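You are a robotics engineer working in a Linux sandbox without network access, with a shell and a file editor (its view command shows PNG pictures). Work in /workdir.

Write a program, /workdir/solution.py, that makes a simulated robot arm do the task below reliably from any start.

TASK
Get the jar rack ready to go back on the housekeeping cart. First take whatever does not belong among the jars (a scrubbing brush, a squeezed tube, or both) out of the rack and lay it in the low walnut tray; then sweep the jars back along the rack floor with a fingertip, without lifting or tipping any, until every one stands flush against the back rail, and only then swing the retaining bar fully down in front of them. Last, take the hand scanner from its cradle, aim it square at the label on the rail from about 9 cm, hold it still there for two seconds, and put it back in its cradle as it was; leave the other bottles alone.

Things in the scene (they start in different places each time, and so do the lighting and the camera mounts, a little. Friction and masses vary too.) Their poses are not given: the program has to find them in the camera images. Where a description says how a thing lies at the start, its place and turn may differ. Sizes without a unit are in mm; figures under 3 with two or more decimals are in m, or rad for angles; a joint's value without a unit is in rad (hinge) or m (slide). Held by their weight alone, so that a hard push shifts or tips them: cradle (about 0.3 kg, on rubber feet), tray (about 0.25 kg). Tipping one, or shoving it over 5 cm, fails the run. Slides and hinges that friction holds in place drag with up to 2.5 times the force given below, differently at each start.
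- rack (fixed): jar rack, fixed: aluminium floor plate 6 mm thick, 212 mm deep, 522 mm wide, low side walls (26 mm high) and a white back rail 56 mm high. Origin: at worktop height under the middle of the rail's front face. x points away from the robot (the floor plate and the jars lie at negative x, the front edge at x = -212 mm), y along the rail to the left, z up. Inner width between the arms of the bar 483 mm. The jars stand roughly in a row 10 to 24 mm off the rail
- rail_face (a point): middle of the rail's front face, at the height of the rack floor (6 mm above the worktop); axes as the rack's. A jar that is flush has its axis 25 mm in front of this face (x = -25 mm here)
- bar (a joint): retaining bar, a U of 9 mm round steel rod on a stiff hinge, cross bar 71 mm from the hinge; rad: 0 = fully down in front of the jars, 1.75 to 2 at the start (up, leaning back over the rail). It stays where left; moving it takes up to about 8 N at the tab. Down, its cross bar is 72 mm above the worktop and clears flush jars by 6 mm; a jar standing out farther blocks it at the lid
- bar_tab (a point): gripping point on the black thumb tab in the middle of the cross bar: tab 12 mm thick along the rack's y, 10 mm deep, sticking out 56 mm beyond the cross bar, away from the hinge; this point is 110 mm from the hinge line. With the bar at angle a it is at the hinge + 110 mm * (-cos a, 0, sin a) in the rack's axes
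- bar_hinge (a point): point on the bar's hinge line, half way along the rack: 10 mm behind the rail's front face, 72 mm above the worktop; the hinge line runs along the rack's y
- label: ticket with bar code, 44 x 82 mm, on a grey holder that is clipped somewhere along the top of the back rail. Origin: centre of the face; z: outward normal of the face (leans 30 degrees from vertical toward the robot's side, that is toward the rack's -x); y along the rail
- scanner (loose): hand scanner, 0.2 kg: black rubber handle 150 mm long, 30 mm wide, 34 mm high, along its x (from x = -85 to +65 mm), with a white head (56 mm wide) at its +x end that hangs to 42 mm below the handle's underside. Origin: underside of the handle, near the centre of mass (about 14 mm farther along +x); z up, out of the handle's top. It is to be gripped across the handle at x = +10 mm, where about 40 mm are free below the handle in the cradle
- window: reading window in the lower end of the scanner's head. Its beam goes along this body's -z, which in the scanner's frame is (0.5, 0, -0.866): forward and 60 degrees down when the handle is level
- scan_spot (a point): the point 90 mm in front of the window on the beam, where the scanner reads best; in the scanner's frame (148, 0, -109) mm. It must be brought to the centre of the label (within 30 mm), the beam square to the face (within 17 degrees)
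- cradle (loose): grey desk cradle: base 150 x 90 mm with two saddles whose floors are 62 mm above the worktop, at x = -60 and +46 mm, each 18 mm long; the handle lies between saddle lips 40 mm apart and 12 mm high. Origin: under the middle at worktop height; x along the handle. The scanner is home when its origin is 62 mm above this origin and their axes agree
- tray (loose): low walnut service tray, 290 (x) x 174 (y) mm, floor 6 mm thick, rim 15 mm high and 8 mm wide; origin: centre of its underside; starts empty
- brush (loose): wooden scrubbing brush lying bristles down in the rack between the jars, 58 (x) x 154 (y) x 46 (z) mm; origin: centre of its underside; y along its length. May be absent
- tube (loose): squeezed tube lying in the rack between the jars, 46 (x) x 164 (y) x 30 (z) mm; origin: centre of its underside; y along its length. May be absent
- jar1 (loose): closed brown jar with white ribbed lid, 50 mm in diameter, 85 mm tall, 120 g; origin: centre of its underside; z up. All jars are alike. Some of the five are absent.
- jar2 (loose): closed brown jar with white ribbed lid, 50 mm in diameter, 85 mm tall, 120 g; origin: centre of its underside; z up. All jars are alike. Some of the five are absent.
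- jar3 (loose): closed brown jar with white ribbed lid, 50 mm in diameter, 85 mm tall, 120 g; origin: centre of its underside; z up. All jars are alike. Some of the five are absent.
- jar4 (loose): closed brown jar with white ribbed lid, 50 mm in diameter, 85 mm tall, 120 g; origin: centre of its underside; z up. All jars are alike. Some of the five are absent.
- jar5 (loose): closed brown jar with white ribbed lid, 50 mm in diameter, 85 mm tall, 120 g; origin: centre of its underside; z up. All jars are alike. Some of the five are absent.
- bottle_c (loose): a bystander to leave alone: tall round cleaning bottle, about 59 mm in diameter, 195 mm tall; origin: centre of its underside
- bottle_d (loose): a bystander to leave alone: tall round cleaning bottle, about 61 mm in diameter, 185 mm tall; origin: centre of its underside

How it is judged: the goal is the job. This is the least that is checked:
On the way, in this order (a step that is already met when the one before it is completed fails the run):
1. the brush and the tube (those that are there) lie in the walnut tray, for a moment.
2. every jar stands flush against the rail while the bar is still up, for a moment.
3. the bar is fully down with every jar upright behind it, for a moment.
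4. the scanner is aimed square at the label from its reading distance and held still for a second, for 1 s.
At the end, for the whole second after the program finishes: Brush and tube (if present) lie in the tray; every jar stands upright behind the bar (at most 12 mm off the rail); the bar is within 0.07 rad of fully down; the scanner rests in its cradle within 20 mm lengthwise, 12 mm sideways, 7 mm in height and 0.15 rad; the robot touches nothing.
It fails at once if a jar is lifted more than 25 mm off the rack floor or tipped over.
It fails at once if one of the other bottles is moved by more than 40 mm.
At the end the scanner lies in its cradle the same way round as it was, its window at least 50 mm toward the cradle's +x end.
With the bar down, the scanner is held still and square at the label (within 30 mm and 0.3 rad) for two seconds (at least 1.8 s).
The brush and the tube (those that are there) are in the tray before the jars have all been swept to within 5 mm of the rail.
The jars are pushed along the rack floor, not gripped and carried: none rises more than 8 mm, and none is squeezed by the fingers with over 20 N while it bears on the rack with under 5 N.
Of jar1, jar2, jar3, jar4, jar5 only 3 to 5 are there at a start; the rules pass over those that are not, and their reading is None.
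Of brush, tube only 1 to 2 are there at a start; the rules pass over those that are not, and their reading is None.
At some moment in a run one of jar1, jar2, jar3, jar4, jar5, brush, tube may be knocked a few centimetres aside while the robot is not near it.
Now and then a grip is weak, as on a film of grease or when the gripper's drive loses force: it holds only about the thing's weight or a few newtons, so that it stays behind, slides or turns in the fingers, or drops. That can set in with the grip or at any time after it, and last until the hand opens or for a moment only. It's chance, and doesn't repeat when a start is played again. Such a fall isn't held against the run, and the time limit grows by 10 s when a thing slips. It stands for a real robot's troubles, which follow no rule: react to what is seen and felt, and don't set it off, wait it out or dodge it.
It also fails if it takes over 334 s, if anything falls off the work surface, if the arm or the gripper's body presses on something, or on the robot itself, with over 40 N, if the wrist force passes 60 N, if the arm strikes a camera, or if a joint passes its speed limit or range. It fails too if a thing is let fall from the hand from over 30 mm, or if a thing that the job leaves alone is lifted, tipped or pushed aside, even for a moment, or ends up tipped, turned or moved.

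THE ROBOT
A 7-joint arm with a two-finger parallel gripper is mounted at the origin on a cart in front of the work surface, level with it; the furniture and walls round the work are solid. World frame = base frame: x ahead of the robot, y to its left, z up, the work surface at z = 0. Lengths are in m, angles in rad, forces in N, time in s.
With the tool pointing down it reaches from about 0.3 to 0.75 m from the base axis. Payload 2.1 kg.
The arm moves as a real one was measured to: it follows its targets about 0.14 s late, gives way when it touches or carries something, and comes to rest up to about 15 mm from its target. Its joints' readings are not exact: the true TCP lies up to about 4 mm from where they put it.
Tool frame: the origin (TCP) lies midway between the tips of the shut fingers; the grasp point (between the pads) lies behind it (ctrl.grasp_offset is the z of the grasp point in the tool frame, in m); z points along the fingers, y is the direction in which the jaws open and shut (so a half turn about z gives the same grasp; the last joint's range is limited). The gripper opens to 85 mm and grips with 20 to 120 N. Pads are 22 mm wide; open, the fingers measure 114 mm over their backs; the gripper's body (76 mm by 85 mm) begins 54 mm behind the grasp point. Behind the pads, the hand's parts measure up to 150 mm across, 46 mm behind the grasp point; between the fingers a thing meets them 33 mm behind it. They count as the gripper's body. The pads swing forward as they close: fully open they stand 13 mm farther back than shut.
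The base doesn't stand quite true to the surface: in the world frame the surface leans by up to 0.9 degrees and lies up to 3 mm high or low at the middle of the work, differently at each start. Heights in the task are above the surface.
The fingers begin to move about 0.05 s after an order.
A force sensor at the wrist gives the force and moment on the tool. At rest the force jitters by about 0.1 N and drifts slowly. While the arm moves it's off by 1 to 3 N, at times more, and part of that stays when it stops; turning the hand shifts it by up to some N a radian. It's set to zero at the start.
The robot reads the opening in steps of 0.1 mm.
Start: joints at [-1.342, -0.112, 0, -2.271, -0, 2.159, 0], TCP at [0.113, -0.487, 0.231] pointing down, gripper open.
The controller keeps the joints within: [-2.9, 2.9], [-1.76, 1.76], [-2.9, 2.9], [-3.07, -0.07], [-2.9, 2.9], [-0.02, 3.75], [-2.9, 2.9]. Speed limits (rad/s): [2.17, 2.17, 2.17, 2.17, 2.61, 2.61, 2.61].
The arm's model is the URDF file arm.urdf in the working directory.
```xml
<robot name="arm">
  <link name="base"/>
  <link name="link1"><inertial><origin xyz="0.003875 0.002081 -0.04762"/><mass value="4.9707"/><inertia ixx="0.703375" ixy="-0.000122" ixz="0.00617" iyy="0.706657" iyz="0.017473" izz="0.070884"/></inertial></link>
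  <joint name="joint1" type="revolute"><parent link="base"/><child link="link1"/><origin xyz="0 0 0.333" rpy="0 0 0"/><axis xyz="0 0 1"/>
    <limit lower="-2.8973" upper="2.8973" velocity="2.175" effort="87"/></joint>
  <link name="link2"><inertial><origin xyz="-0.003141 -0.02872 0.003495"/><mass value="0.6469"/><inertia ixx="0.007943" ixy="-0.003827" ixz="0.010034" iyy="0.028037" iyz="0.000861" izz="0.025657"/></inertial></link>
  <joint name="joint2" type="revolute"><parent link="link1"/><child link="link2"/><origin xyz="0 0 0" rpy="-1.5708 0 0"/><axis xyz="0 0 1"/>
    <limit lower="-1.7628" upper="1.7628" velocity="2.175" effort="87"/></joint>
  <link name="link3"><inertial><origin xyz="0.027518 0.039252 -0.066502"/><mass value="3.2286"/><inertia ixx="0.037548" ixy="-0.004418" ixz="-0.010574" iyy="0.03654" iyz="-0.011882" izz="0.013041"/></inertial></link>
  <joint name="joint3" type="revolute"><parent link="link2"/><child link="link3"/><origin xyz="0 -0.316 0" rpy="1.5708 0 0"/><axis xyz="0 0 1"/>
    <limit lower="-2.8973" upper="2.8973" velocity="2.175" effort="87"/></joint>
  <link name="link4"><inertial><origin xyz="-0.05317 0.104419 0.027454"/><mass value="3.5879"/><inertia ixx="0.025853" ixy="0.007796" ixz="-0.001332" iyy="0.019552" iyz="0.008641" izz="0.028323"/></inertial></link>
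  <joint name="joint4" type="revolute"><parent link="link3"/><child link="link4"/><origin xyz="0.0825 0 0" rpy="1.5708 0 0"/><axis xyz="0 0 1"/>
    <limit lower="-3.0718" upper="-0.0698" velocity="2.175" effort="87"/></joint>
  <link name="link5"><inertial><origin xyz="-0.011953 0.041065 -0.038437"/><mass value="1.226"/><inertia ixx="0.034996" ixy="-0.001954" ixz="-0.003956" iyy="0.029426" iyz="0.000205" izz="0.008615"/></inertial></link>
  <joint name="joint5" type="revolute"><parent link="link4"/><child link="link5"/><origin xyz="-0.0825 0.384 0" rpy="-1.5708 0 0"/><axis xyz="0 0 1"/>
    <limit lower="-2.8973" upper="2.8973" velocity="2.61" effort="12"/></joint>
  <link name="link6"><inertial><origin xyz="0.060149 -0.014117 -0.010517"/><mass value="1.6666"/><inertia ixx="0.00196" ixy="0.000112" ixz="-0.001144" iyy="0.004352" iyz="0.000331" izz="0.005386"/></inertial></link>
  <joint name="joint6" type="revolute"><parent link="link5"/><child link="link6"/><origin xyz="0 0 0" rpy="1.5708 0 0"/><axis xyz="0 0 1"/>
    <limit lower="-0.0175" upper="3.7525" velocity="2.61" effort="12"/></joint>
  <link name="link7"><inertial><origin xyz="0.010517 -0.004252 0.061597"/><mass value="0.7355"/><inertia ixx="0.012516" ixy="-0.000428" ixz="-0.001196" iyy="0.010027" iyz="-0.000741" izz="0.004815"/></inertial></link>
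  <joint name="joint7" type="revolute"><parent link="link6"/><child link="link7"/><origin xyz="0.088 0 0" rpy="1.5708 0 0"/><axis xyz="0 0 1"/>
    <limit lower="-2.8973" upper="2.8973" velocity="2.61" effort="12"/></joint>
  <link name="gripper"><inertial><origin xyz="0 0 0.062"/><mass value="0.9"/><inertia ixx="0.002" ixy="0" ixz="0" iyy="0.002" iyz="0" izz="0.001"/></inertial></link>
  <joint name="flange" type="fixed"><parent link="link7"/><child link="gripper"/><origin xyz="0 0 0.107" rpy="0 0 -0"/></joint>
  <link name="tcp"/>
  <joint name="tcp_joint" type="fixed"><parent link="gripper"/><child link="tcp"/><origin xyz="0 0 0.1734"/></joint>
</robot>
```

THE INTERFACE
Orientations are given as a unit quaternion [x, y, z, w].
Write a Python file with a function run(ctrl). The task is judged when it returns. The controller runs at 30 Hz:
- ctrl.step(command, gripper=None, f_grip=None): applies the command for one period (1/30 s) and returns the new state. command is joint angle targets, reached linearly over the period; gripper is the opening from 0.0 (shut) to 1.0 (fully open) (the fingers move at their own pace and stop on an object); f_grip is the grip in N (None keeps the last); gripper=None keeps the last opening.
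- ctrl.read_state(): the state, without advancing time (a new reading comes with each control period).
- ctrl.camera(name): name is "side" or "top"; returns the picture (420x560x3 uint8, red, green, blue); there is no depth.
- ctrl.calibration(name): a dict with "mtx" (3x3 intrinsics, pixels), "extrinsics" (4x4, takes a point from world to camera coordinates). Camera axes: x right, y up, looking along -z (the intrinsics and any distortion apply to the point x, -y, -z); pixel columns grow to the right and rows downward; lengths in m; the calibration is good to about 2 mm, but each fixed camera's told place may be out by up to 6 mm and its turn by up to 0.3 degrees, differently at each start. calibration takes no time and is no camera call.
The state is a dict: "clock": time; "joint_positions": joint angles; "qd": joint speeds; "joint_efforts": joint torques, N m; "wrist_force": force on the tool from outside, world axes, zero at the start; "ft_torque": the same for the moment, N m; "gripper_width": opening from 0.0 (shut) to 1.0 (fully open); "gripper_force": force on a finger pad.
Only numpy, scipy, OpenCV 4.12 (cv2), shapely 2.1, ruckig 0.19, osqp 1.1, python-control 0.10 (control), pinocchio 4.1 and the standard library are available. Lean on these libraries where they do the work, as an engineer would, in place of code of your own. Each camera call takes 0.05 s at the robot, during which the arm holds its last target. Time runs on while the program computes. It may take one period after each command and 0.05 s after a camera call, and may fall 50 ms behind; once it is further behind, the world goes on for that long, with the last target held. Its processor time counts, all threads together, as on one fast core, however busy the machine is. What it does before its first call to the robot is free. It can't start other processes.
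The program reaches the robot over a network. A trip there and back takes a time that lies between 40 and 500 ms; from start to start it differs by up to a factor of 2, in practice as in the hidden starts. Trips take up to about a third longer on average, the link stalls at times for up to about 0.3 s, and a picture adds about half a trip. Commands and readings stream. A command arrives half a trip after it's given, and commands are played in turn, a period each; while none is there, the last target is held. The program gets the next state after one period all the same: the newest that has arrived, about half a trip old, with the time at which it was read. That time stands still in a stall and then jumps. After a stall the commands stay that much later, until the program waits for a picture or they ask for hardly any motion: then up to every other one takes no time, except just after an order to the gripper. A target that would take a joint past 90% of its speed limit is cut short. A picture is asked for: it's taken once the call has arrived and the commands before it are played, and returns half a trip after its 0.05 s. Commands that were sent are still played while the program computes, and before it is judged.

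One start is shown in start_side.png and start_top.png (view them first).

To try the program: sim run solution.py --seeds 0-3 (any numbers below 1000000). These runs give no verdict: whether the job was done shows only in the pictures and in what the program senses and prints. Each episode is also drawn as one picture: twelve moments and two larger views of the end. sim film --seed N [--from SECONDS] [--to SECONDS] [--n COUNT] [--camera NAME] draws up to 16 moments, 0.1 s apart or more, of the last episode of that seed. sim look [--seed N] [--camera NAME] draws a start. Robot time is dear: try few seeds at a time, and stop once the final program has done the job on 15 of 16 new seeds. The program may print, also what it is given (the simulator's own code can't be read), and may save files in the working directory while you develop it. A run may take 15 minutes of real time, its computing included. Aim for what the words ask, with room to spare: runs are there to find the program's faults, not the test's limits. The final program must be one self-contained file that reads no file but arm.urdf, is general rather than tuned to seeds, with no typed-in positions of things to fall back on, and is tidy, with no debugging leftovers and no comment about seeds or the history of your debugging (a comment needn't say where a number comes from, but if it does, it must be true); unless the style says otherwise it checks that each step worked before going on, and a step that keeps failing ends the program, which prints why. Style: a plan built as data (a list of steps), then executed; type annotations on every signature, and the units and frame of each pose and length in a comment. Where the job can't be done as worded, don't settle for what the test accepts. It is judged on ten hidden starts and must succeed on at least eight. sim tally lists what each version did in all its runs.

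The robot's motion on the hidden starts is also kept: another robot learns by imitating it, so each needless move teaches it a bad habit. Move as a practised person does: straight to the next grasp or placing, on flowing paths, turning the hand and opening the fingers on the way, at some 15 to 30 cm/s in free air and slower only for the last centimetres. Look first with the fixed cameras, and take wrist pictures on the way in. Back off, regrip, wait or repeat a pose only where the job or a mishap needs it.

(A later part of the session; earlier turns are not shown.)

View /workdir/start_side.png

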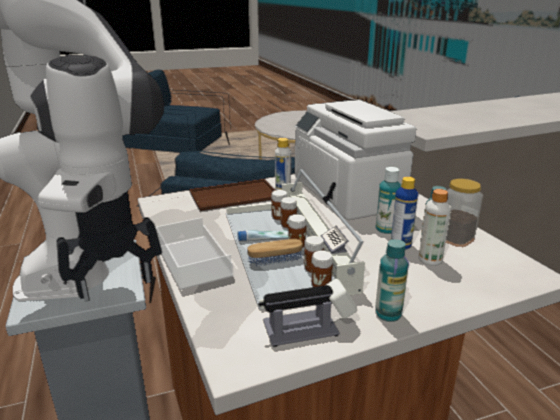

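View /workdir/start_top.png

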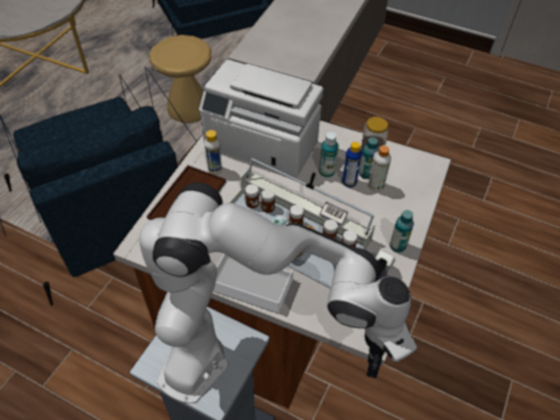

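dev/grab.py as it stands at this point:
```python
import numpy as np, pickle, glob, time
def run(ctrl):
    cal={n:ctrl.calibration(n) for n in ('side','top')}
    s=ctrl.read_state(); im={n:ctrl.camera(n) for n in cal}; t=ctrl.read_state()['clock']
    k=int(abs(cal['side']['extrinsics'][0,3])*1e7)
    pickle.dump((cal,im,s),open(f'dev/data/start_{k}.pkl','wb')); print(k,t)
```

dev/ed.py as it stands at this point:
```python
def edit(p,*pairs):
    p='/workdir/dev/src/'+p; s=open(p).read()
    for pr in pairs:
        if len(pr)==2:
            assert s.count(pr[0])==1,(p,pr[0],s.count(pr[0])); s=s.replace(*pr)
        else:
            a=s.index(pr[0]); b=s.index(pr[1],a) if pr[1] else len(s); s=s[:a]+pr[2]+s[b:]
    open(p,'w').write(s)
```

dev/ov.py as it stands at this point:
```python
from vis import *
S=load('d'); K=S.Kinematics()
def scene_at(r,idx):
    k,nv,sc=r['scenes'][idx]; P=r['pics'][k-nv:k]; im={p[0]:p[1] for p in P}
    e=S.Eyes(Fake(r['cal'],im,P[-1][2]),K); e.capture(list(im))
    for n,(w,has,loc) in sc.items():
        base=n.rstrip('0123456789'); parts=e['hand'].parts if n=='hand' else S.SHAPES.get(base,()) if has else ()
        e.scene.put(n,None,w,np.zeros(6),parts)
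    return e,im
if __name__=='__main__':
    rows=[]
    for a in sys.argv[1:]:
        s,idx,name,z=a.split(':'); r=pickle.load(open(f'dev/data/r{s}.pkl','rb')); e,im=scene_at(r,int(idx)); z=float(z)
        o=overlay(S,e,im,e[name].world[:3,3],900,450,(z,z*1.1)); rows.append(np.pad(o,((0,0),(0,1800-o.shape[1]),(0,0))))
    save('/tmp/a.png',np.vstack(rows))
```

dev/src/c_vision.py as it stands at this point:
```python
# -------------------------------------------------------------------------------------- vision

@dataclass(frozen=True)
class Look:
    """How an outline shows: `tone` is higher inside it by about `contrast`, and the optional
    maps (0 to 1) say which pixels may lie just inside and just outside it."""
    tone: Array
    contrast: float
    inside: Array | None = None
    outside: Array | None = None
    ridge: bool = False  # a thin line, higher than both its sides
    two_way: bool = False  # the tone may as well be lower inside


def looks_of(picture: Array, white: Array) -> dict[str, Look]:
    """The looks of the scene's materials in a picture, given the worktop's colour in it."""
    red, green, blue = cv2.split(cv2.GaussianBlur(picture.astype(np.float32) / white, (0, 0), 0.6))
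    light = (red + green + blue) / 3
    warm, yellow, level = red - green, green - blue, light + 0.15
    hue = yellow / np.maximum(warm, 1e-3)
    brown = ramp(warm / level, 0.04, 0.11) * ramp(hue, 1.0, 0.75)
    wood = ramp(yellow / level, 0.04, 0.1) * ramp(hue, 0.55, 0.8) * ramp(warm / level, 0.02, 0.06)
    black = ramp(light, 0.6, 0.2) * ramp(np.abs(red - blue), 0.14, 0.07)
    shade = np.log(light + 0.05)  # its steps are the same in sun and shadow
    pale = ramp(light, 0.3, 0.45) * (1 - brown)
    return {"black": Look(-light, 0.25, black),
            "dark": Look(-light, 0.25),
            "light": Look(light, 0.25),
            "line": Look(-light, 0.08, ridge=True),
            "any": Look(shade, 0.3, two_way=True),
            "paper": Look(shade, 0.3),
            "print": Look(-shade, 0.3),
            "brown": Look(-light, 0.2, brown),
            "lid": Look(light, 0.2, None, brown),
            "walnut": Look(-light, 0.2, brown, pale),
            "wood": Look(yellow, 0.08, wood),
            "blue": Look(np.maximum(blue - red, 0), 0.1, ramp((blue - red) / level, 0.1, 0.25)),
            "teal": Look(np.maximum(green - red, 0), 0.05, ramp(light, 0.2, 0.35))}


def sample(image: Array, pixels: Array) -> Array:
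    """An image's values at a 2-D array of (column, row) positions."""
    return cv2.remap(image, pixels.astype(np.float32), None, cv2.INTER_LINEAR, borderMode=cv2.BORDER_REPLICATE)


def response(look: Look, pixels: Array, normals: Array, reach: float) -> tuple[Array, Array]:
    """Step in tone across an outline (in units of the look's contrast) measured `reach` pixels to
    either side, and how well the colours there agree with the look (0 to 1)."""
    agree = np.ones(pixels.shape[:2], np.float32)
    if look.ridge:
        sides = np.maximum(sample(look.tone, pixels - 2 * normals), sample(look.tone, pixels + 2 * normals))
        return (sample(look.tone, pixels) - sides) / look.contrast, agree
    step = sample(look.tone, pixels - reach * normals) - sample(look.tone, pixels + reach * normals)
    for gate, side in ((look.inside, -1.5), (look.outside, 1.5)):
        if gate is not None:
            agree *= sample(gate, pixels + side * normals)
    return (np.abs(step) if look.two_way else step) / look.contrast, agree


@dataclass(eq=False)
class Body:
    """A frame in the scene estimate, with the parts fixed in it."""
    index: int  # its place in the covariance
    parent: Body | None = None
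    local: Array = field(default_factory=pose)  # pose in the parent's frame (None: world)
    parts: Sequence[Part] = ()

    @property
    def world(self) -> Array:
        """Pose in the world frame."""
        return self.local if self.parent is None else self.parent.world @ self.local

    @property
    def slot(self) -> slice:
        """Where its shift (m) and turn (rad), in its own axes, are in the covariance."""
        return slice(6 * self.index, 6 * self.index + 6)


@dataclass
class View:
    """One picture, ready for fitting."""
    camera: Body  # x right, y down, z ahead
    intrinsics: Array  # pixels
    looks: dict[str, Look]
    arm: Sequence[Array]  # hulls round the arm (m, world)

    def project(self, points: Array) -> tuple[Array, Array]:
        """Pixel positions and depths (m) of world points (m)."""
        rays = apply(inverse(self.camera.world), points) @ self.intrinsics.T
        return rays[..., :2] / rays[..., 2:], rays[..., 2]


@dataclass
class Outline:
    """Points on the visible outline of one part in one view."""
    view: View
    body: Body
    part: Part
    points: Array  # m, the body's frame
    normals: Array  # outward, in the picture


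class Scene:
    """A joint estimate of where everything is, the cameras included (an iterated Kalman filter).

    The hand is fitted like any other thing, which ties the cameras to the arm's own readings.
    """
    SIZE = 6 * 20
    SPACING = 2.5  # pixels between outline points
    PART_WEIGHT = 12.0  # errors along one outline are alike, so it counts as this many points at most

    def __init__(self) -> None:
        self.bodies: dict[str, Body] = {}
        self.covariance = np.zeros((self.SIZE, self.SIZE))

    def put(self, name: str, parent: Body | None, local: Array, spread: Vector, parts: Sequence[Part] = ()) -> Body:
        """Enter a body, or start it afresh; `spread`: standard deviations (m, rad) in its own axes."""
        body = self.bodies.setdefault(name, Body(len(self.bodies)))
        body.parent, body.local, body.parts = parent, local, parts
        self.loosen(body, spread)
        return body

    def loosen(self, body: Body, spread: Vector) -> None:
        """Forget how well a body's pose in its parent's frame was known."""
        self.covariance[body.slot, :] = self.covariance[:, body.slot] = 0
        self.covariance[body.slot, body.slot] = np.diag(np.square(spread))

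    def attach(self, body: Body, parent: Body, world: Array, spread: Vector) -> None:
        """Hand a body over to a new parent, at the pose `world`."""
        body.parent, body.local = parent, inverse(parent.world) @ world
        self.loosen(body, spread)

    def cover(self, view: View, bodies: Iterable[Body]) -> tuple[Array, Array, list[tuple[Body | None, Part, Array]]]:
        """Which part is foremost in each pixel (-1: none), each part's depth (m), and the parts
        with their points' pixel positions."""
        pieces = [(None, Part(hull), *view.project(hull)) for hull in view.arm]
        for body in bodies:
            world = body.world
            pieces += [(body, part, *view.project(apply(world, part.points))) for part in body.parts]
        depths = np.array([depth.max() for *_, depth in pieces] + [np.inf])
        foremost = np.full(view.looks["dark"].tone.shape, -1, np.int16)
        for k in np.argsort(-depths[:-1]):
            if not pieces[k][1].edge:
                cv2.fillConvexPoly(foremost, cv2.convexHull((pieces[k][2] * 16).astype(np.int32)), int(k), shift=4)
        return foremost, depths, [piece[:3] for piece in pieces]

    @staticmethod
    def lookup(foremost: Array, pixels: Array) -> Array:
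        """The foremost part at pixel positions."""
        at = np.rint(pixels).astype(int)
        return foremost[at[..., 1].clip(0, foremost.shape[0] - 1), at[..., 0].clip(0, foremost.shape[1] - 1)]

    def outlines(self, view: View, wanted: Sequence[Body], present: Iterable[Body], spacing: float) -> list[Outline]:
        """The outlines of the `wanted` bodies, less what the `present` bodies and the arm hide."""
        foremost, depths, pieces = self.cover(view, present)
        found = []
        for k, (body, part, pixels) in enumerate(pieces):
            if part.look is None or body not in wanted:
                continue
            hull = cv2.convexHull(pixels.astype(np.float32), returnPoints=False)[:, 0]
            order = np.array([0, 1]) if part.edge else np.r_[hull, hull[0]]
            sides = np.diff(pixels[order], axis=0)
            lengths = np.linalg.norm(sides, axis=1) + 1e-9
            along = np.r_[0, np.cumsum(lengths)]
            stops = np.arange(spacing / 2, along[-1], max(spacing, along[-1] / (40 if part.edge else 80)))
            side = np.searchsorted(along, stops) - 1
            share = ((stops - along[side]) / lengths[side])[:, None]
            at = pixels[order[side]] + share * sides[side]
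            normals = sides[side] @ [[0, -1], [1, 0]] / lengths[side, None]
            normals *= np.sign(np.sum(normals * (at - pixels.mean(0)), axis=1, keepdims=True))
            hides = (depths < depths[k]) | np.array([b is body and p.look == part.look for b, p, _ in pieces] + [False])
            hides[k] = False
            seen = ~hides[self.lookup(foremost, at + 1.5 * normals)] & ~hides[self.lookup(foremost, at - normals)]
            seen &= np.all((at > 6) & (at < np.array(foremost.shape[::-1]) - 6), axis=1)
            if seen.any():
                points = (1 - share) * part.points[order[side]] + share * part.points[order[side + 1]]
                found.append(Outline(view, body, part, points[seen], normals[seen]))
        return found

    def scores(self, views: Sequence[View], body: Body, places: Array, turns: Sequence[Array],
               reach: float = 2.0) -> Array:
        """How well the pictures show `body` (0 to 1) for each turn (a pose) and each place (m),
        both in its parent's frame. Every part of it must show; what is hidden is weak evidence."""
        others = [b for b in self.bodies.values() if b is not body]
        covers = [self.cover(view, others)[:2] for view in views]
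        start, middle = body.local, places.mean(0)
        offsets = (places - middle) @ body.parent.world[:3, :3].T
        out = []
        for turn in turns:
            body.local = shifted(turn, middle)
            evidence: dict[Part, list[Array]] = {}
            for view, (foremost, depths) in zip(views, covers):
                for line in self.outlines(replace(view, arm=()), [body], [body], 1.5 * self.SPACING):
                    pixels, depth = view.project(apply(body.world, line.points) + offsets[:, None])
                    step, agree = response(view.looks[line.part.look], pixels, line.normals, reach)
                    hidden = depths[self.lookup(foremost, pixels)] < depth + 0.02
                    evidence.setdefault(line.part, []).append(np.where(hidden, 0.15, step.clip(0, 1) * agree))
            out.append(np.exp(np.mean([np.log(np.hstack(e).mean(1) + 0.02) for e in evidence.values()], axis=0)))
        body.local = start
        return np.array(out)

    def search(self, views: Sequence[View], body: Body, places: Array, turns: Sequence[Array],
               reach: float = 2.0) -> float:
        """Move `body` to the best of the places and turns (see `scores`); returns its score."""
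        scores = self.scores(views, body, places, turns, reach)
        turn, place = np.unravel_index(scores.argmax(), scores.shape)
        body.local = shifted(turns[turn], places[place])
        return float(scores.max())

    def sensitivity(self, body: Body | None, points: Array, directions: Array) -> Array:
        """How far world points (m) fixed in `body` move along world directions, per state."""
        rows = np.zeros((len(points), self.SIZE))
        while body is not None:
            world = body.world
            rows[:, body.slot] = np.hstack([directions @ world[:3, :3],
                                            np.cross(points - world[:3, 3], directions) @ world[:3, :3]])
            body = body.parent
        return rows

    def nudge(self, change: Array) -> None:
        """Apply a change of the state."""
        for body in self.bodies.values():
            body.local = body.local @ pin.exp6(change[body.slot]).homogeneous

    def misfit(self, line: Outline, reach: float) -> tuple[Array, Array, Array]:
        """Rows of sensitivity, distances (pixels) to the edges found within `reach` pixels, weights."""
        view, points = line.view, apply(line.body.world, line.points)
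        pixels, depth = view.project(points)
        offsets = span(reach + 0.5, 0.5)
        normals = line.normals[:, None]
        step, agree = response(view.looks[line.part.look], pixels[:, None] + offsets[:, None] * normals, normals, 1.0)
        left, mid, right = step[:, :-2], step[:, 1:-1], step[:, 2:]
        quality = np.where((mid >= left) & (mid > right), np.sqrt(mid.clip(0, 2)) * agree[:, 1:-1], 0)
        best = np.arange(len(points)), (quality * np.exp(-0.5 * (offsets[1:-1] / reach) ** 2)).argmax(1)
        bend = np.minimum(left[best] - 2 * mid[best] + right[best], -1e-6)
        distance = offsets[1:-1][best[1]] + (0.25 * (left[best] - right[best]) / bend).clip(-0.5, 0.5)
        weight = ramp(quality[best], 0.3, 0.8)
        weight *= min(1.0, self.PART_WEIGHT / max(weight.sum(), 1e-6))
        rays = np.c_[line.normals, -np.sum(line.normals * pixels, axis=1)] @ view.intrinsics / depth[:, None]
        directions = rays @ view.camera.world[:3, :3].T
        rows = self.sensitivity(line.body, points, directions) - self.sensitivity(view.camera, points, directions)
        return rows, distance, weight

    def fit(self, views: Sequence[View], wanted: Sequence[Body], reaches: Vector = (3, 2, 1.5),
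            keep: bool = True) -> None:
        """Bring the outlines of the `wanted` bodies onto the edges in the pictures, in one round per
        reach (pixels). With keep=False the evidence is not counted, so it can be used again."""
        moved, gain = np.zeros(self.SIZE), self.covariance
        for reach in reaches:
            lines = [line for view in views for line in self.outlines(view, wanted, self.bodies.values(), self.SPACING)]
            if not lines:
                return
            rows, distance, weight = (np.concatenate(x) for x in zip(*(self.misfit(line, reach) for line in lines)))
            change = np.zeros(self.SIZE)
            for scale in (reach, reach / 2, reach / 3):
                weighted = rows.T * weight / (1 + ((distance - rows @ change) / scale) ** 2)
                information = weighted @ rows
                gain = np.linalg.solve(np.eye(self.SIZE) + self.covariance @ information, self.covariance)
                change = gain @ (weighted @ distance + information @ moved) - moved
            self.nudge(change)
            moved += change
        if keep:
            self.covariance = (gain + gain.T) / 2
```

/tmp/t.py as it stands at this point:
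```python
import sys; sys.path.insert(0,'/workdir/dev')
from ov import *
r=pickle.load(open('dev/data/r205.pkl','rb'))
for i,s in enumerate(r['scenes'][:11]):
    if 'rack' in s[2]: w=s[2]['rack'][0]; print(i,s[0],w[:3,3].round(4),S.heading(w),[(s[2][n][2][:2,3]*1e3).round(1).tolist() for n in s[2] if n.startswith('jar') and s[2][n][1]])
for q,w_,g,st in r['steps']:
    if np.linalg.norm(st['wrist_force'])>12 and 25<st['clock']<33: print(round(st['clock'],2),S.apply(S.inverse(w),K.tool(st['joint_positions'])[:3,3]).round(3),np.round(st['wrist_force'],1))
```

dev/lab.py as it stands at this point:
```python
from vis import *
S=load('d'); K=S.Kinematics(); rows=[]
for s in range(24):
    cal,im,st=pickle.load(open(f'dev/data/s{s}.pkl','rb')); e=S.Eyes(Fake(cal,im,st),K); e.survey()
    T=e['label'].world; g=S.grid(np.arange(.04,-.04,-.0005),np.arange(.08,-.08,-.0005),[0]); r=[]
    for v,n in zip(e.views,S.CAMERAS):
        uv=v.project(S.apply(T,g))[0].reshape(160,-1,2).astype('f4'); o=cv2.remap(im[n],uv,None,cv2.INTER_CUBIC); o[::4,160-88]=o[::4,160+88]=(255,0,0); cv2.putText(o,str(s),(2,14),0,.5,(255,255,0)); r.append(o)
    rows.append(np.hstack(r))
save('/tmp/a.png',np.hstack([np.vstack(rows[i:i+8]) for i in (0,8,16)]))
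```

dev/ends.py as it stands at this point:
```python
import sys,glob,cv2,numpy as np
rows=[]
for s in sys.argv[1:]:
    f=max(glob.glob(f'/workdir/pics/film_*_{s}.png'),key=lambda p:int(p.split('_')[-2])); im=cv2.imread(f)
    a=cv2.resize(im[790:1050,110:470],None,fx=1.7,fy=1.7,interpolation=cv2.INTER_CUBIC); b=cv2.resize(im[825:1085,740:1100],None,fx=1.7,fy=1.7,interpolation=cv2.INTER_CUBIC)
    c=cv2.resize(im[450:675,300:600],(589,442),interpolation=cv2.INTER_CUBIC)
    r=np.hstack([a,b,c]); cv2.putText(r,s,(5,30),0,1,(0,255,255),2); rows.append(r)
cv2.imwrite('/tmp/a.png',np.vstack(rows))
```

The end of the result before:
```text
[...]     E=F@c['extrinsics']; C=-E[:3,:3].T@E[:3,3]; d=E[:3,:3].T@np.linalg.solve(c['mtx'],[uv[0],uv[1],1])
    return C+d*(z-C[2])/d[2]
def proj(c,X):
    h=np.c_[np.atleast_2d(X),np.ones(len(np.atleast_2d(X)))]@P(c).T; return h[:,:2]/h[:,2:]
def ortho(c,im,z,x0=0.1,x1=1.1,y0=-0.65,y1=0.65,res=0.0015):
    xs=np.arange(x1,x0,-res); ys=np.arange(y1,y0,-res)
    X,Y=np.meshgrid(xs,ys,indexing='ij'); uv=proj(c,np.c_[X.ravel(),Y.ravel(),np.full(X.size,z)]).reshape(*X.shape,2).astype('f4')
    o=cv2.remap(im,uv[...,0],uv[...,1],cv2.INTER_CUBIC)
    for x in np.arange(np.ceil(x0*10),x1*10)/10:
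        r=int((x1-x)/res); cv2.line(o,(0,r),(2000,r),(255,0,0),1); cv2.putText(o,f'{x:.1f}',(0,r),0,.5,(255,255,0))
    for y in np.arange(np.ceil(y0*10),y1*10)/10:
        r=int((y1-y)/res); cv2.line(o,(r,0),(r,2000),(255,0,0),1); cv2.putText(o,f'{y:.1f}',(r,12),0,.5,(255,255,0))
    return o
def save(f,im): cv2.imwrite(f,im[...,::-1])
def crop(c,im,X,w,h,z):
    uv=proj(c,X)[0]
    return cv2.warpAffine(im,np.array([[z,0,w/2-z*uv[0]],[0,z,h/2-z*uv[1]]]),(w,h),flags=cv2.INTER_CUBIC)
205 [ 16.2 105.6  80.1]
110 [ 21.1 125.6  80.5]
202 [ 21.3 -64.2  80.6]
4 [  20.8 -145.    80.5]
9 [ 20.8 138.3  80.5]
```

```bash
cd /workdir; sim run dev/grab.py --seeds 300-327 > /tmp/g.txt; python - <<'E'
import re,os
t=open('/tmp/g.txt').read()
for blk in re.split(r'(?m)^(?=seed \d+:)',t):
    m=re.match(r'seed (\d+):',blk); k=re.search(r'printed:\s*(\d+) ',blk)
    if m and k: os.rename(f'dev/data/start_{k[1]}.pkl',f'dev/data/s{m[1]}.pkl')
E
python dev/vis.py $(seq 300 327) 205 | cut -c1-190
```

```text
300 0.83 rack 0.57 0.53|brush 0.78|jar 0.75|jar 0.75|jar 0.68|jar 0.59|jar 0.54|tube 0.29|tray 0.43|scanner 0.87
     rack(664,-7,-0.04) brush(-130,63,-0.00) tray(433,382,0.05) cradle(427,-416,0.01) jars (-43,-191) (-37,-123) (-42,-2) (-39,129) (-43,193)
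301 0.79 rack 0.88 0.66|brush 0.74|jar 0.71|jar 0.58|jar 0.49|jar 0.23|jar 0.22|tube 0.67|tray 0.49|scanner 0.90
     rack(628,0,0.08) brush(-127,63,0.05) tube(-120,-64,0.00) tray(388,375,-0.02) cradle(430,-389,-0.09) jars (-56,-193) (-35,-127) (-60,146)
302 0.77 rack 0.73 0.61|brush 0.79|jar 0.75|jar 0.71|jar 0.68|jar 0.29|jar 0.27|jar 0.27|jar 0.24|jar 0.24|tube 0.16|tray 0.52|scanner 0.89
     rack(665,-88,0.08) brush(-129,-66,0.07) tray(427,346,0.05) cradle(367,-384,0.11) jars (-41,-146) (-53,36) (-62,202)
303 0.81 rack 0.78 0.64|brush 0.71|jar 0.69|jar 0.68|jar 0.67|jar 0.47|jar 0.23|jar 0.20|jar 0.24|jar 0.22|tube 0.62|tray 0.39|scanner 0.84
     rack(625,-67,-0.03) brush(-127,63,-0.03) tube(-123,-64,-0.07) tray(439,315,0.05) cradle(360,-429,-0.08) jars (-67,-195) (-41,-122) (-48,-3) (-67,160)
304 0.78 rack 0.82 0.57|brush 0.78|jar 0.70|jar 0.62|jar 0.55|jar 0.45|jar 0.44|tube 0.23|tray 0.40|scanner 0.79
     rack(683,-81,0.02) brush(-125,-67,-0.04) tray(394,297,0.02) cradle(449,-426,-0.01) jars (-58,-210) (-44,-133) (-59,30) (-88,105) (-49,194)
305 0.77 rack 0.77 0.72|brush 0.14|jar 0.67|jar 0.59|jar 0.60|jar 0.59|jar 0.48|tube 0.65|tray 0.40|scanner 0.81
     rack(660,-23,0.01) tube(-122,66,-0.02) tray(476,406,0.01) cradle(446,-428,-0.11) jars (-85,-178) (-66,-118) (-60,1) (-66,130) (-70,202)
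306 0.73 rack 0.69 0.59|brush 0.12|jar 0.71|jar 0.61|jar 0.55|jar 0.50|jar 0.52|tube 0.63|tray 0.36|scanner 0.66
     rack(613,-42,0.06) tube(-122,66,-0.07) tray(441,395,-0.06) cradle(457,-410,0.02) jars (-82,-181) (-63,-91) (-44,-1) (-46,125) (-46,202)
307 0.73 rack 0.60 0.49|brush 0.73|jar 0.61|jar 0.57|jar 0.53|jar 0.24|jar 0.23|tube 0.70|tray 0.42|scanner 0.74
     rack(629,-39,0.07) brush(-130,65,0.02) tube(-123,-61,-0.02) tray(464,411,0.00) cradle(354,-439,0.04) jars (-43,2) (-42,124) (-50,192)
308 0.74 rack 0.72 0.66|brush 0.12|jar 0.71|jar 0.64|jar 0.56|jar 0.47|jar 0.36|tube 0.66|tray 0.35|scanner 0.85
     rack(658,-37,0.00) tube(-123,-65,-0.10) tray(440,401,-0.04) cradle(424,-388,0.03) jars (-71,-189) (-38,-129) (-72,7) (-84,47) (-76,103)
309 0.75 rack 0.84 0.58|brush 0.15|jar 0.70|jar 0.68|jar 0.62|jar 0.22|jar 0.21|tube 0.68|tray 0.43|scanner 0.83
     rack(637,-34,0.02) tube(-126,-66,-0.09) tray(462,407,0.04) cradle(461,-387,-0.09) jars (-36,-195) (-42,-3) (-39,127)
310 0.75 rack 0.60 0.61|brush 0.75|jar 0.66|jar 0.64|jar 0.51|jar 0.53|jar 0.50|tube 0.25|tray 0.35|scanner 0.60
     rack(651,-11,0.03) brush(-125,-66,-0.04) tray(447,409,0.01) cradle(488,-363,0.09) jars (-67,-201) (-42,-131) (-37,-5) (-82,109) (-69,200)
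311 0.74 rack 0.78 0.61|brush 0.75|jar 0.72|jar 0.73|jar 0.69|jar 0.56|jar 0.27|jar 0.28|jar 0.22|jar 0.26|tube 0.32|tray 0.46|scanner 0.60
     rack(645,-86,0.04) brush(-130,62,0.08) tray(474,398,-0.03) cradle(390,-438,0.11) jars (-83,-205) (-100,-100) (-43,122) (-65,217)
312 0.71 rack 0.73 0.62|brush 0.12|jar 0.69|jar 0.67|jar 0.52|jar 0.24|jar 0.24|tube 0.64|tray 0.39|scanner 0.90
     rack(647,-12,-0.04) tube(-124,62,-0.09) tray(453,397,-0.01) cradle(450,-363,0.01) jars (-71,-151) (-72,-17) (-41,161)
313 0.76 rack 0.83 0.61|brush 0.73|jar 0.69|jar 0.65|jar 0.54|jar 0.48|jar 0.28|jar 0.24|jar 0.23|tube 0.64|tray 0.53|scanner 0.78
     rack(651,-67,0.06) brush(-126,-66,0.09) tube(-127,60,-0.07) tray(511,385,0.01) cradle(383,-421,0.01) jars (-62,-177) (-42,-0) (-51,126) (-53,193)
314 0.73 rack 0.83 0.63|brush 0.14|jar 0.69|jar 0.62|jar 0.47|jar 0.24|jar 0.24|tube 0.63|tray 0.34|scanner 0.85
     rack(643,3,0.01) tube(-125,65,-0.09) tray(476,399,-0.06) cradle(387,-380,-0.11) jars (-72,-83) (-81,140) (-46,191)
315 0.75 rack 0.77 0.62|brush 0.79|jar 0.74|jar 0.73|jar 0.71|tube 0.69|tray 0.39|scanner 0.84
     rack(674,-15,-0.07) brush(-126,-66,0.08) tube(-123,66,-0.05) tray(449,399,-0.03) cradle(400,-355,-0.11) jars (-46,-4) (-48,127) (-63,206)
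316 0.77 rack 0.83 0.31|rack 0.34 0.26|brush 0.67|jar 0.74|jar 0.68|jar 0.62|jar 0.63|jar 0.46|tube 0.34|tray 0.51|scanner 0.86
     rack(641,-5,-0.00) brush(-127,60,0.08) tray(482,385,0.03) cradle(446,-350,0.10) jars (-52,-137) (-83,-74) (-41,-5) (-36,129) (-56,189)
317 0.71 rack 0.71 0.64|brush 0.10|jar 0.74|jar 0.63|jar 0.55|tube 0.65|tray 0.44|scanner 0.92
     rack(675,-29,0.05) tube(-121,65,-0.06) tray(433,349,-0.02) cradle(444,-397,-0.10) jars (-92,-96) (-44,126) (-51,188)
318 0.8 rack 0.64 0.64|brush 0.79|jar 0.61|jar 0.58|jar 0.53|jar 0.44|tube 0.55|tray 0.31|scanner 0.88
     rack(667,-99,-0.07) brush(-124,-67,0.04) tube(-127,66,-0.08) tray(457,395,-0.02) cradle(392,-432,0.10) jars (-45,-207) (-38,-4) (-62,130) (-70,208)
319 0.75 rack 0.71 0.57|brush 0.15|jar 0.68|jar 0.67|jar 0.68|jar 0.67|jar 0.51|tube 0.67|tray 0.38|scanner 0.77
     rack(666,2,-0.04) tube(-126,62,-0.03) tray(452,415,0.05) cradle(482,-333,-0.10) jars (-50,-192) (-34,-132) (-74,-17) (-48,128) (-80,183)
320 0.73 rack 0.63 0.65|brush 0.10|jar 0.69|jar 0.71|jar 0.67|jar 0.49|jar 0.23|jar 0.27|jar 0.25|tube 0.64|tray 0.45|scanner 0.73
     rack(651,-22,0.03) tube(-121,-65,-0.10) tray(465,397,-0.03) cradle(401,-392,-0.02) jars (-82,-193) (-37,-131) (-74,54) (-55,156)
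321 0.73 rack 0.85 0.59|brush 0.14|jar 0.77|jar 0.77|jar 0.75|jar 0.24|tube 0.66|tray 0.35|scanner 0.84
     rack(663,14,0.04) tube(-124,-64,-0.08) tray(444,410,0.02) cradle(494,-415,-0.07) jars (-44,-189) (-47,3) (-35,190)
322 0.73 rack 0.70 0.68|brush 0.70|jar 0.77|jar 0.76|jar 0.49|jar 0.23|jar 0.21|jar 0.26|jar 0.23|jar 0.25|tube 0.17|tray 0.43|scanner 0.96
     rack(634,-64,-0.04) brush(-129,-66,0.05) tray(381,334,0.05) cradle(399,-414,0.01) jars (-44,-131) (-75,9) (-66,184)
323 0.76 rack 0.58 0.52|brush 0.70|jar 0.67|jar 0.55|jar 0.55|jar 0.54|jar 0.49|tube 0.18|tray 0.44|scanner 0.60
     rack(638,11,0.05) brush(-125,-67,0.06) tray(490,380,0.04) cradle(431,-405,0.06) jars (-47,-193) (-42,-129) (-48,2) (-36,129) (-42,194)
324 0.78 rack 0.72 0.58|brush 0.74|jar 0.75|jar 0.68|jar 0.69|jar 0.60|jar 0.53|tube 0.56|tray 0.34|scanner 0.84
     rack(637,-4,-0.03) brush(-126,63,0.02) tube(-125,-65,-0.05) tray(436,406,0.04) cradle(432,-395,-0.06) jars (-37,-189) (-42,-128) (-38,2) (-45,131) (-42,190)
325 0.79 rack 0.72 0.61|brush 0.66|jar 0.54|jar 0.57|jar 0.21|jar 0.27|tube 0.63|tray 0.43|scanner 0.62
     rack(625,-20,-0.02) brush(-127,-68,0.02) tube(-124,62,-0.09) tray(398,373,0.06) cradle(333,-374,0.06) jars (-46,-168) (-79,120)
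326 0.8 rack 0.75 0.58|brush 0.15|jar 0.75|jar 0.74|jar 0.66|jar 0.24|jar 0.23|jar 0.23|jar 0.22|jar 0.22|tube 0.63|tray 0.44|scanner 0.95
     rack(633,-9,-0.07) tube(-127,65,-0.05) tray(484,398,0.03) cradle(489,-382,-0.03) jars (-36,-189) (-37,-1) (-36,131)
327 0.76 rack 0.77 0.50|brush 0.80|jar 0.81|jar 0.77|jar 0.71|jar 0.65|jar 0.21|tube 0.74|tray 0.46|scanner 0.93
     rack(660,-26,-0.06) brush(-128,-60,-0.02) tube(-125,66,-0.03) tray(486,397,-0.01) cradle(422,-381,0.10) jars (-36,-125) (-40,4) (-37,127) (-46,193)
205 0.78 rack 0.79 0.23|rack 0.25 0.22|brush 0.74|jar 0.74|jar 0.68|jar 0.49|jar 0.44|jar 0.27|jar 0.24|jar 0.22|jar 0.23|tube 0.66|tray 0.42|scanner 0.88
     rack(670,-81,-0.07) brush(-136,61,0.01) tube(-134,-65,-0.04) tray(386,358,-0.03) cradle(347,-422,-0.10) jars (-70,-213) (-42,-127) (-54,-1) (-80,196)
```

```bash
cd /workdir/dev; python - <<'E'
from ed import edit
edit('c_vision.py',
("    ridge: bool = False  # a thin line, higher than both its sides\n","    ridge: float = 0.0  # pixels; if set, it is a thin line, higher than the tone this far to both sides\n"),
('Look(-light, 0.08, ridge=True),\n','Look(-light, 0.08, ridge=2),\n            "rod": Look(shade, 0.2, ridge=3, two_way=True),\n'),
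("    if look.ridge:","    step = sample",
'''    if look.ridge:
        tone = sample(look.tone, pixels)
        steps = np.array([tone - sample(look.tone, pixels + side * look.ridge * normals) for side in (-1, 1)])
        step = np.maximum(steps.min(0), -steps.max(0)) if look.two_way else steps.min(0)
        return step / look.contrast, agree
'''))
E
cd ..; cat > /tmp/t.py <<'E'
import sys; sys.path.insert(0,'/workdir/dev')
from ov import *
rod=[S.edge((-.071,s*.02,0),(-.071,s*.235,0),(0,0,0),'rod') for s in(-1,1)]
one=[S.edge((-.071,-.235,0),(-.071,.235,0),(0,0,0),'rod')]
for s in [*range(24),110,202,205,*range(300,328)]:
    cal,im,st=pickle.load(open(f'dev/data/s{s}.pkl','rb')); e=S.Eyes(Fake(cal,im,st),K); e.survey(); bar=e['bar']; L=bar.local.copy(); bar.parts=one
    ys=S.span(.3,.005); sc=e.scene.scores(e.views,bar,L[:3,3]+S.grid(S.span(.004,.002),[0],[0]),[S.pose(yaw=y)@S.shifted(L,-L[:3,3]) for y in ys]).max(1); b=sc.argmax()
    bar.local=L; bar.parts=S.SHAPES['bar']
    label=e.scene.put('label',e['rack'],S.pose(),np.zeros(6),S.SHAPES['label']); ls=e.scene.search(e.views,label,(.021,0,.081)+S.grid(S.span(.012,.002),S.span(.2,.002),[0]),[S.pose(pitch=-np.pi/6)],1.3)
    print(s,f'rod yaw {ys[b]*1e3:4.0f} score {sc[b]:.2f} rival {sc[np.abs(ys-ys[b])>.04].max():.2f}  label {ls:.2f}',(label.local[:2,3]*1e3).round())
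E
python /tmp/t.py
```

```text
0 rod yaw  -10 score 0.88 rival 0.48  label 0.80 [ 21. 138.]
1 rod yaw  -20 score 0.83 rival 0.48  label 0.72 [  19. -122.]
2 rod yaw  -10 score 0.73 rival 0.48  label 0.72 [ 19. 146.]
3 rod yaw  -10 score 0.74 rival 0.49  label 0.92 [ 21. 156.]
4 rod yaw  -10 score 0.86 rival 0.56  label 0.78 [  21. -144.]
5 rod yaw  -15 score 0.70 rival 0.55  label 0.74 [ 19. 146.]
6 rod yaw  -15 score 0.72 rival 0.61  label 0.60 [19. 40.]
7 rod yaw  -20 score 0.97 rival 0.64  label 0.90 [ 21. 126.]
8 rod yaw  -15 score 0.64 rival 0.45  label 0.73 [ 23. -40.]
9 rod yaw   -5 score 0.78 rival 0.55  label 0.66 [ 19. 138.]
10 rod yaw  -15 score 0.65 rival 0.49  label 0.73 [ 19. -60.]
11 rod yaw    0 score 0.63 rival 0.53  label 0.83 [ 25. 102.]
12 rod yaw  -20 score 0.61 rival 0.47  label 0.82 [ 21. -94.]
13 rod yaw   -5 score 0.89 rival 0.54  label 0.76 [ 23. 148.]
14 rod yaw  -10 score 0.75 rival 0.48  label 0.87 [21. 14.]
15 rod yaw  -15 score 0.78 rival 0.54  label 0.74 [  21. -124.]
16 rod yaw   -5 score 0.78 rival 0.51  label 0.80 [  19. -166.]
17 rod yaw  -20 score 0.78 rival 0.50  label 0.69 [ 19. -42.]
18 rod yaw  -10 score 0.89 rival 0.58  label 0.74 [17. 82.]
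19 rod yaw   -5 score 0.87 rival 0.53  label 0.95 [21. 74.]
20 rod yaw  -10 score 0.55 rival 0.45  label 0.91 [  19. -148.]
21 rod yaw  -15 score 0.95 rival 0.63  label 0.66 [ 19. 156.]
22 rod yaw  -15 score 0.65 rival 0.42  label 0.89 [ 23. 164.]
23 rod yaw    0 score 0.78 rival 0.57  label 0.67 [ 27. 120.]
110 rod yaw    0 score 0.56 rival 0.50  label 0.58 [ 25. 128.]
202 rod yaw   -5 score 0.82 rival 0.57  label 0.76 [ 21. -64.]
205 rod yaw   10 score 0.55 rival 0.52  label 1.00 [ 13. 106.]
300 rod yaw  -15 score 0.79 rival 0.48  label 0.69 [ 19. 110.]
301 rod yaw    5 score 0.60 rival 0.57  label 0.77 [21. 76.]
302 rod yaw  -15 score 0.67 rival 0.48  label 0.75 [ 19. 108.]
303 rod yaw  -10 score 0.85 rival 0.73  label 0.51 [23. 78.]
304 rod yaw    0 score 0.68 rival 0.57  label 0.74 [25. 98.]
305 rod yaw   -5 score 0.93 rival 0.62  label 0.72 [21. 36.]
306 rod yaw  -15 score 0.67 rival 0.55  label 0.39 [ 21. 116.]
307 rod yaw    5 score 0.58 rival 0.47  label 0.73 [  21. -132.]
308 rod yaw  -25 score 0.82 rival 0.64  label 0.76 [  21. -148.]
309 rod yaw    0 score 0.68 rival 0.49  label 0.79 [21. 42.]
310 rod yaw  -15 score 0.53 rival 0.33  label 0.78 [ 23. -88.]
311 rod yaw   15 score 0.76 rival 0.64  label 0.61 [17. 96.]
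312 rod yaw  -25 score 0.78 rival 0.51  label 0.82 [  19. -162.]
313 rod yaw   -5 score 0.76 rival 0.48  label 0.67 [  23. -128.]
314 rod yaw  -20 score 0.61 rival 0.43  label 0.78 [ 19. -82.]
315 rod yaw  -15 score 0.99 rival 0.55  label 0.86 [23. 24.]
316 rod yaw   15 score 0.76 rival 0.51  label 0.81 [ 25. 100.]
317 rod yaw  -15 score 0.84 rival 0.66  label 0.69 [ 21. -64.]
318 rod yaw  -10 score 0.81 rival 0.48  label 0.75 [21. 20.]
319 rod yaw    0 score 0.98 rival 0.64  label 0.68 [ 23. -54.]
320 rod yaw  -15 score 0.82 rival 0.63  label 0.68 [  23. -106.]
321 rod yaw  -15 score 0.80 rival 0.53  label 0.83 [ 21. 134.]
322 rod yaw    0 score 0.71 rival 0.55  label 0.68 [  21. -110.]
323 rod yaw  -15 score 0.67 rival 0.45  label 0.71 [21. 66.]
324 rod yaw  -25 score 0.69 rival 0.44  label 0.88 [ 21. 112.]
325 rod yaw    0 score 0.92 rival 0.59  label 0.61 [17. 82.]
326 rod yaw  -20 score 0.69 rival 0.42  label 0.89 [21.  2.]
327 rod yaw  -10 score 0.89 rival 0.58  label 0.73 [  19. -142.]
```

```bash
cd /workdir/dev; python - <<'E'
from ed import edit
edit('c_vision.py',
("    ridge: float = 0.0  # pixels; if set, it is a thin line, higher than the tone this far to both sides\n","    ridge: bool = False  # a thin line, higher than both its sides\n"),
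('Look(-light, 0.08, ridge=2),\n            "rod": Look(shade, 0.2, ridge=3, two_way=True),\n','Look(-light, 0.08, ridge=True),\n'),
("    if look.ridge:","    step = sample",
'''    if look.ridge:
        sides = np.maximum(sample(look.tone, pixels - 2 * normals), sample(look.tone, pixels + 2 * normals))
        return (sample(look.tone, pixels) - sides) / look.contrast, agree
'''))
E
cd ..; cat > /tmp/t.py <<'E'
import sys; sys.path.insert(0,'/workdir/dev')
from ov import *
rows=[]
for s in (316,205,23):
    cal,im,st=pickle.load(open(f'dev/data/s{s}.pkl','rb')); e=S.Eyes(Fake(cal,im,st),K); e.survey()
    X=S.apply(e['rack'].world,(-.08,0,.02)); o=overlay(S,e,im,X,900,600,(4.2,4.2)); rows.append(o)
save('/tmp/a.png',np.vstack(rows))
E
python /tmp/t.py
```

View /tmp/a.png

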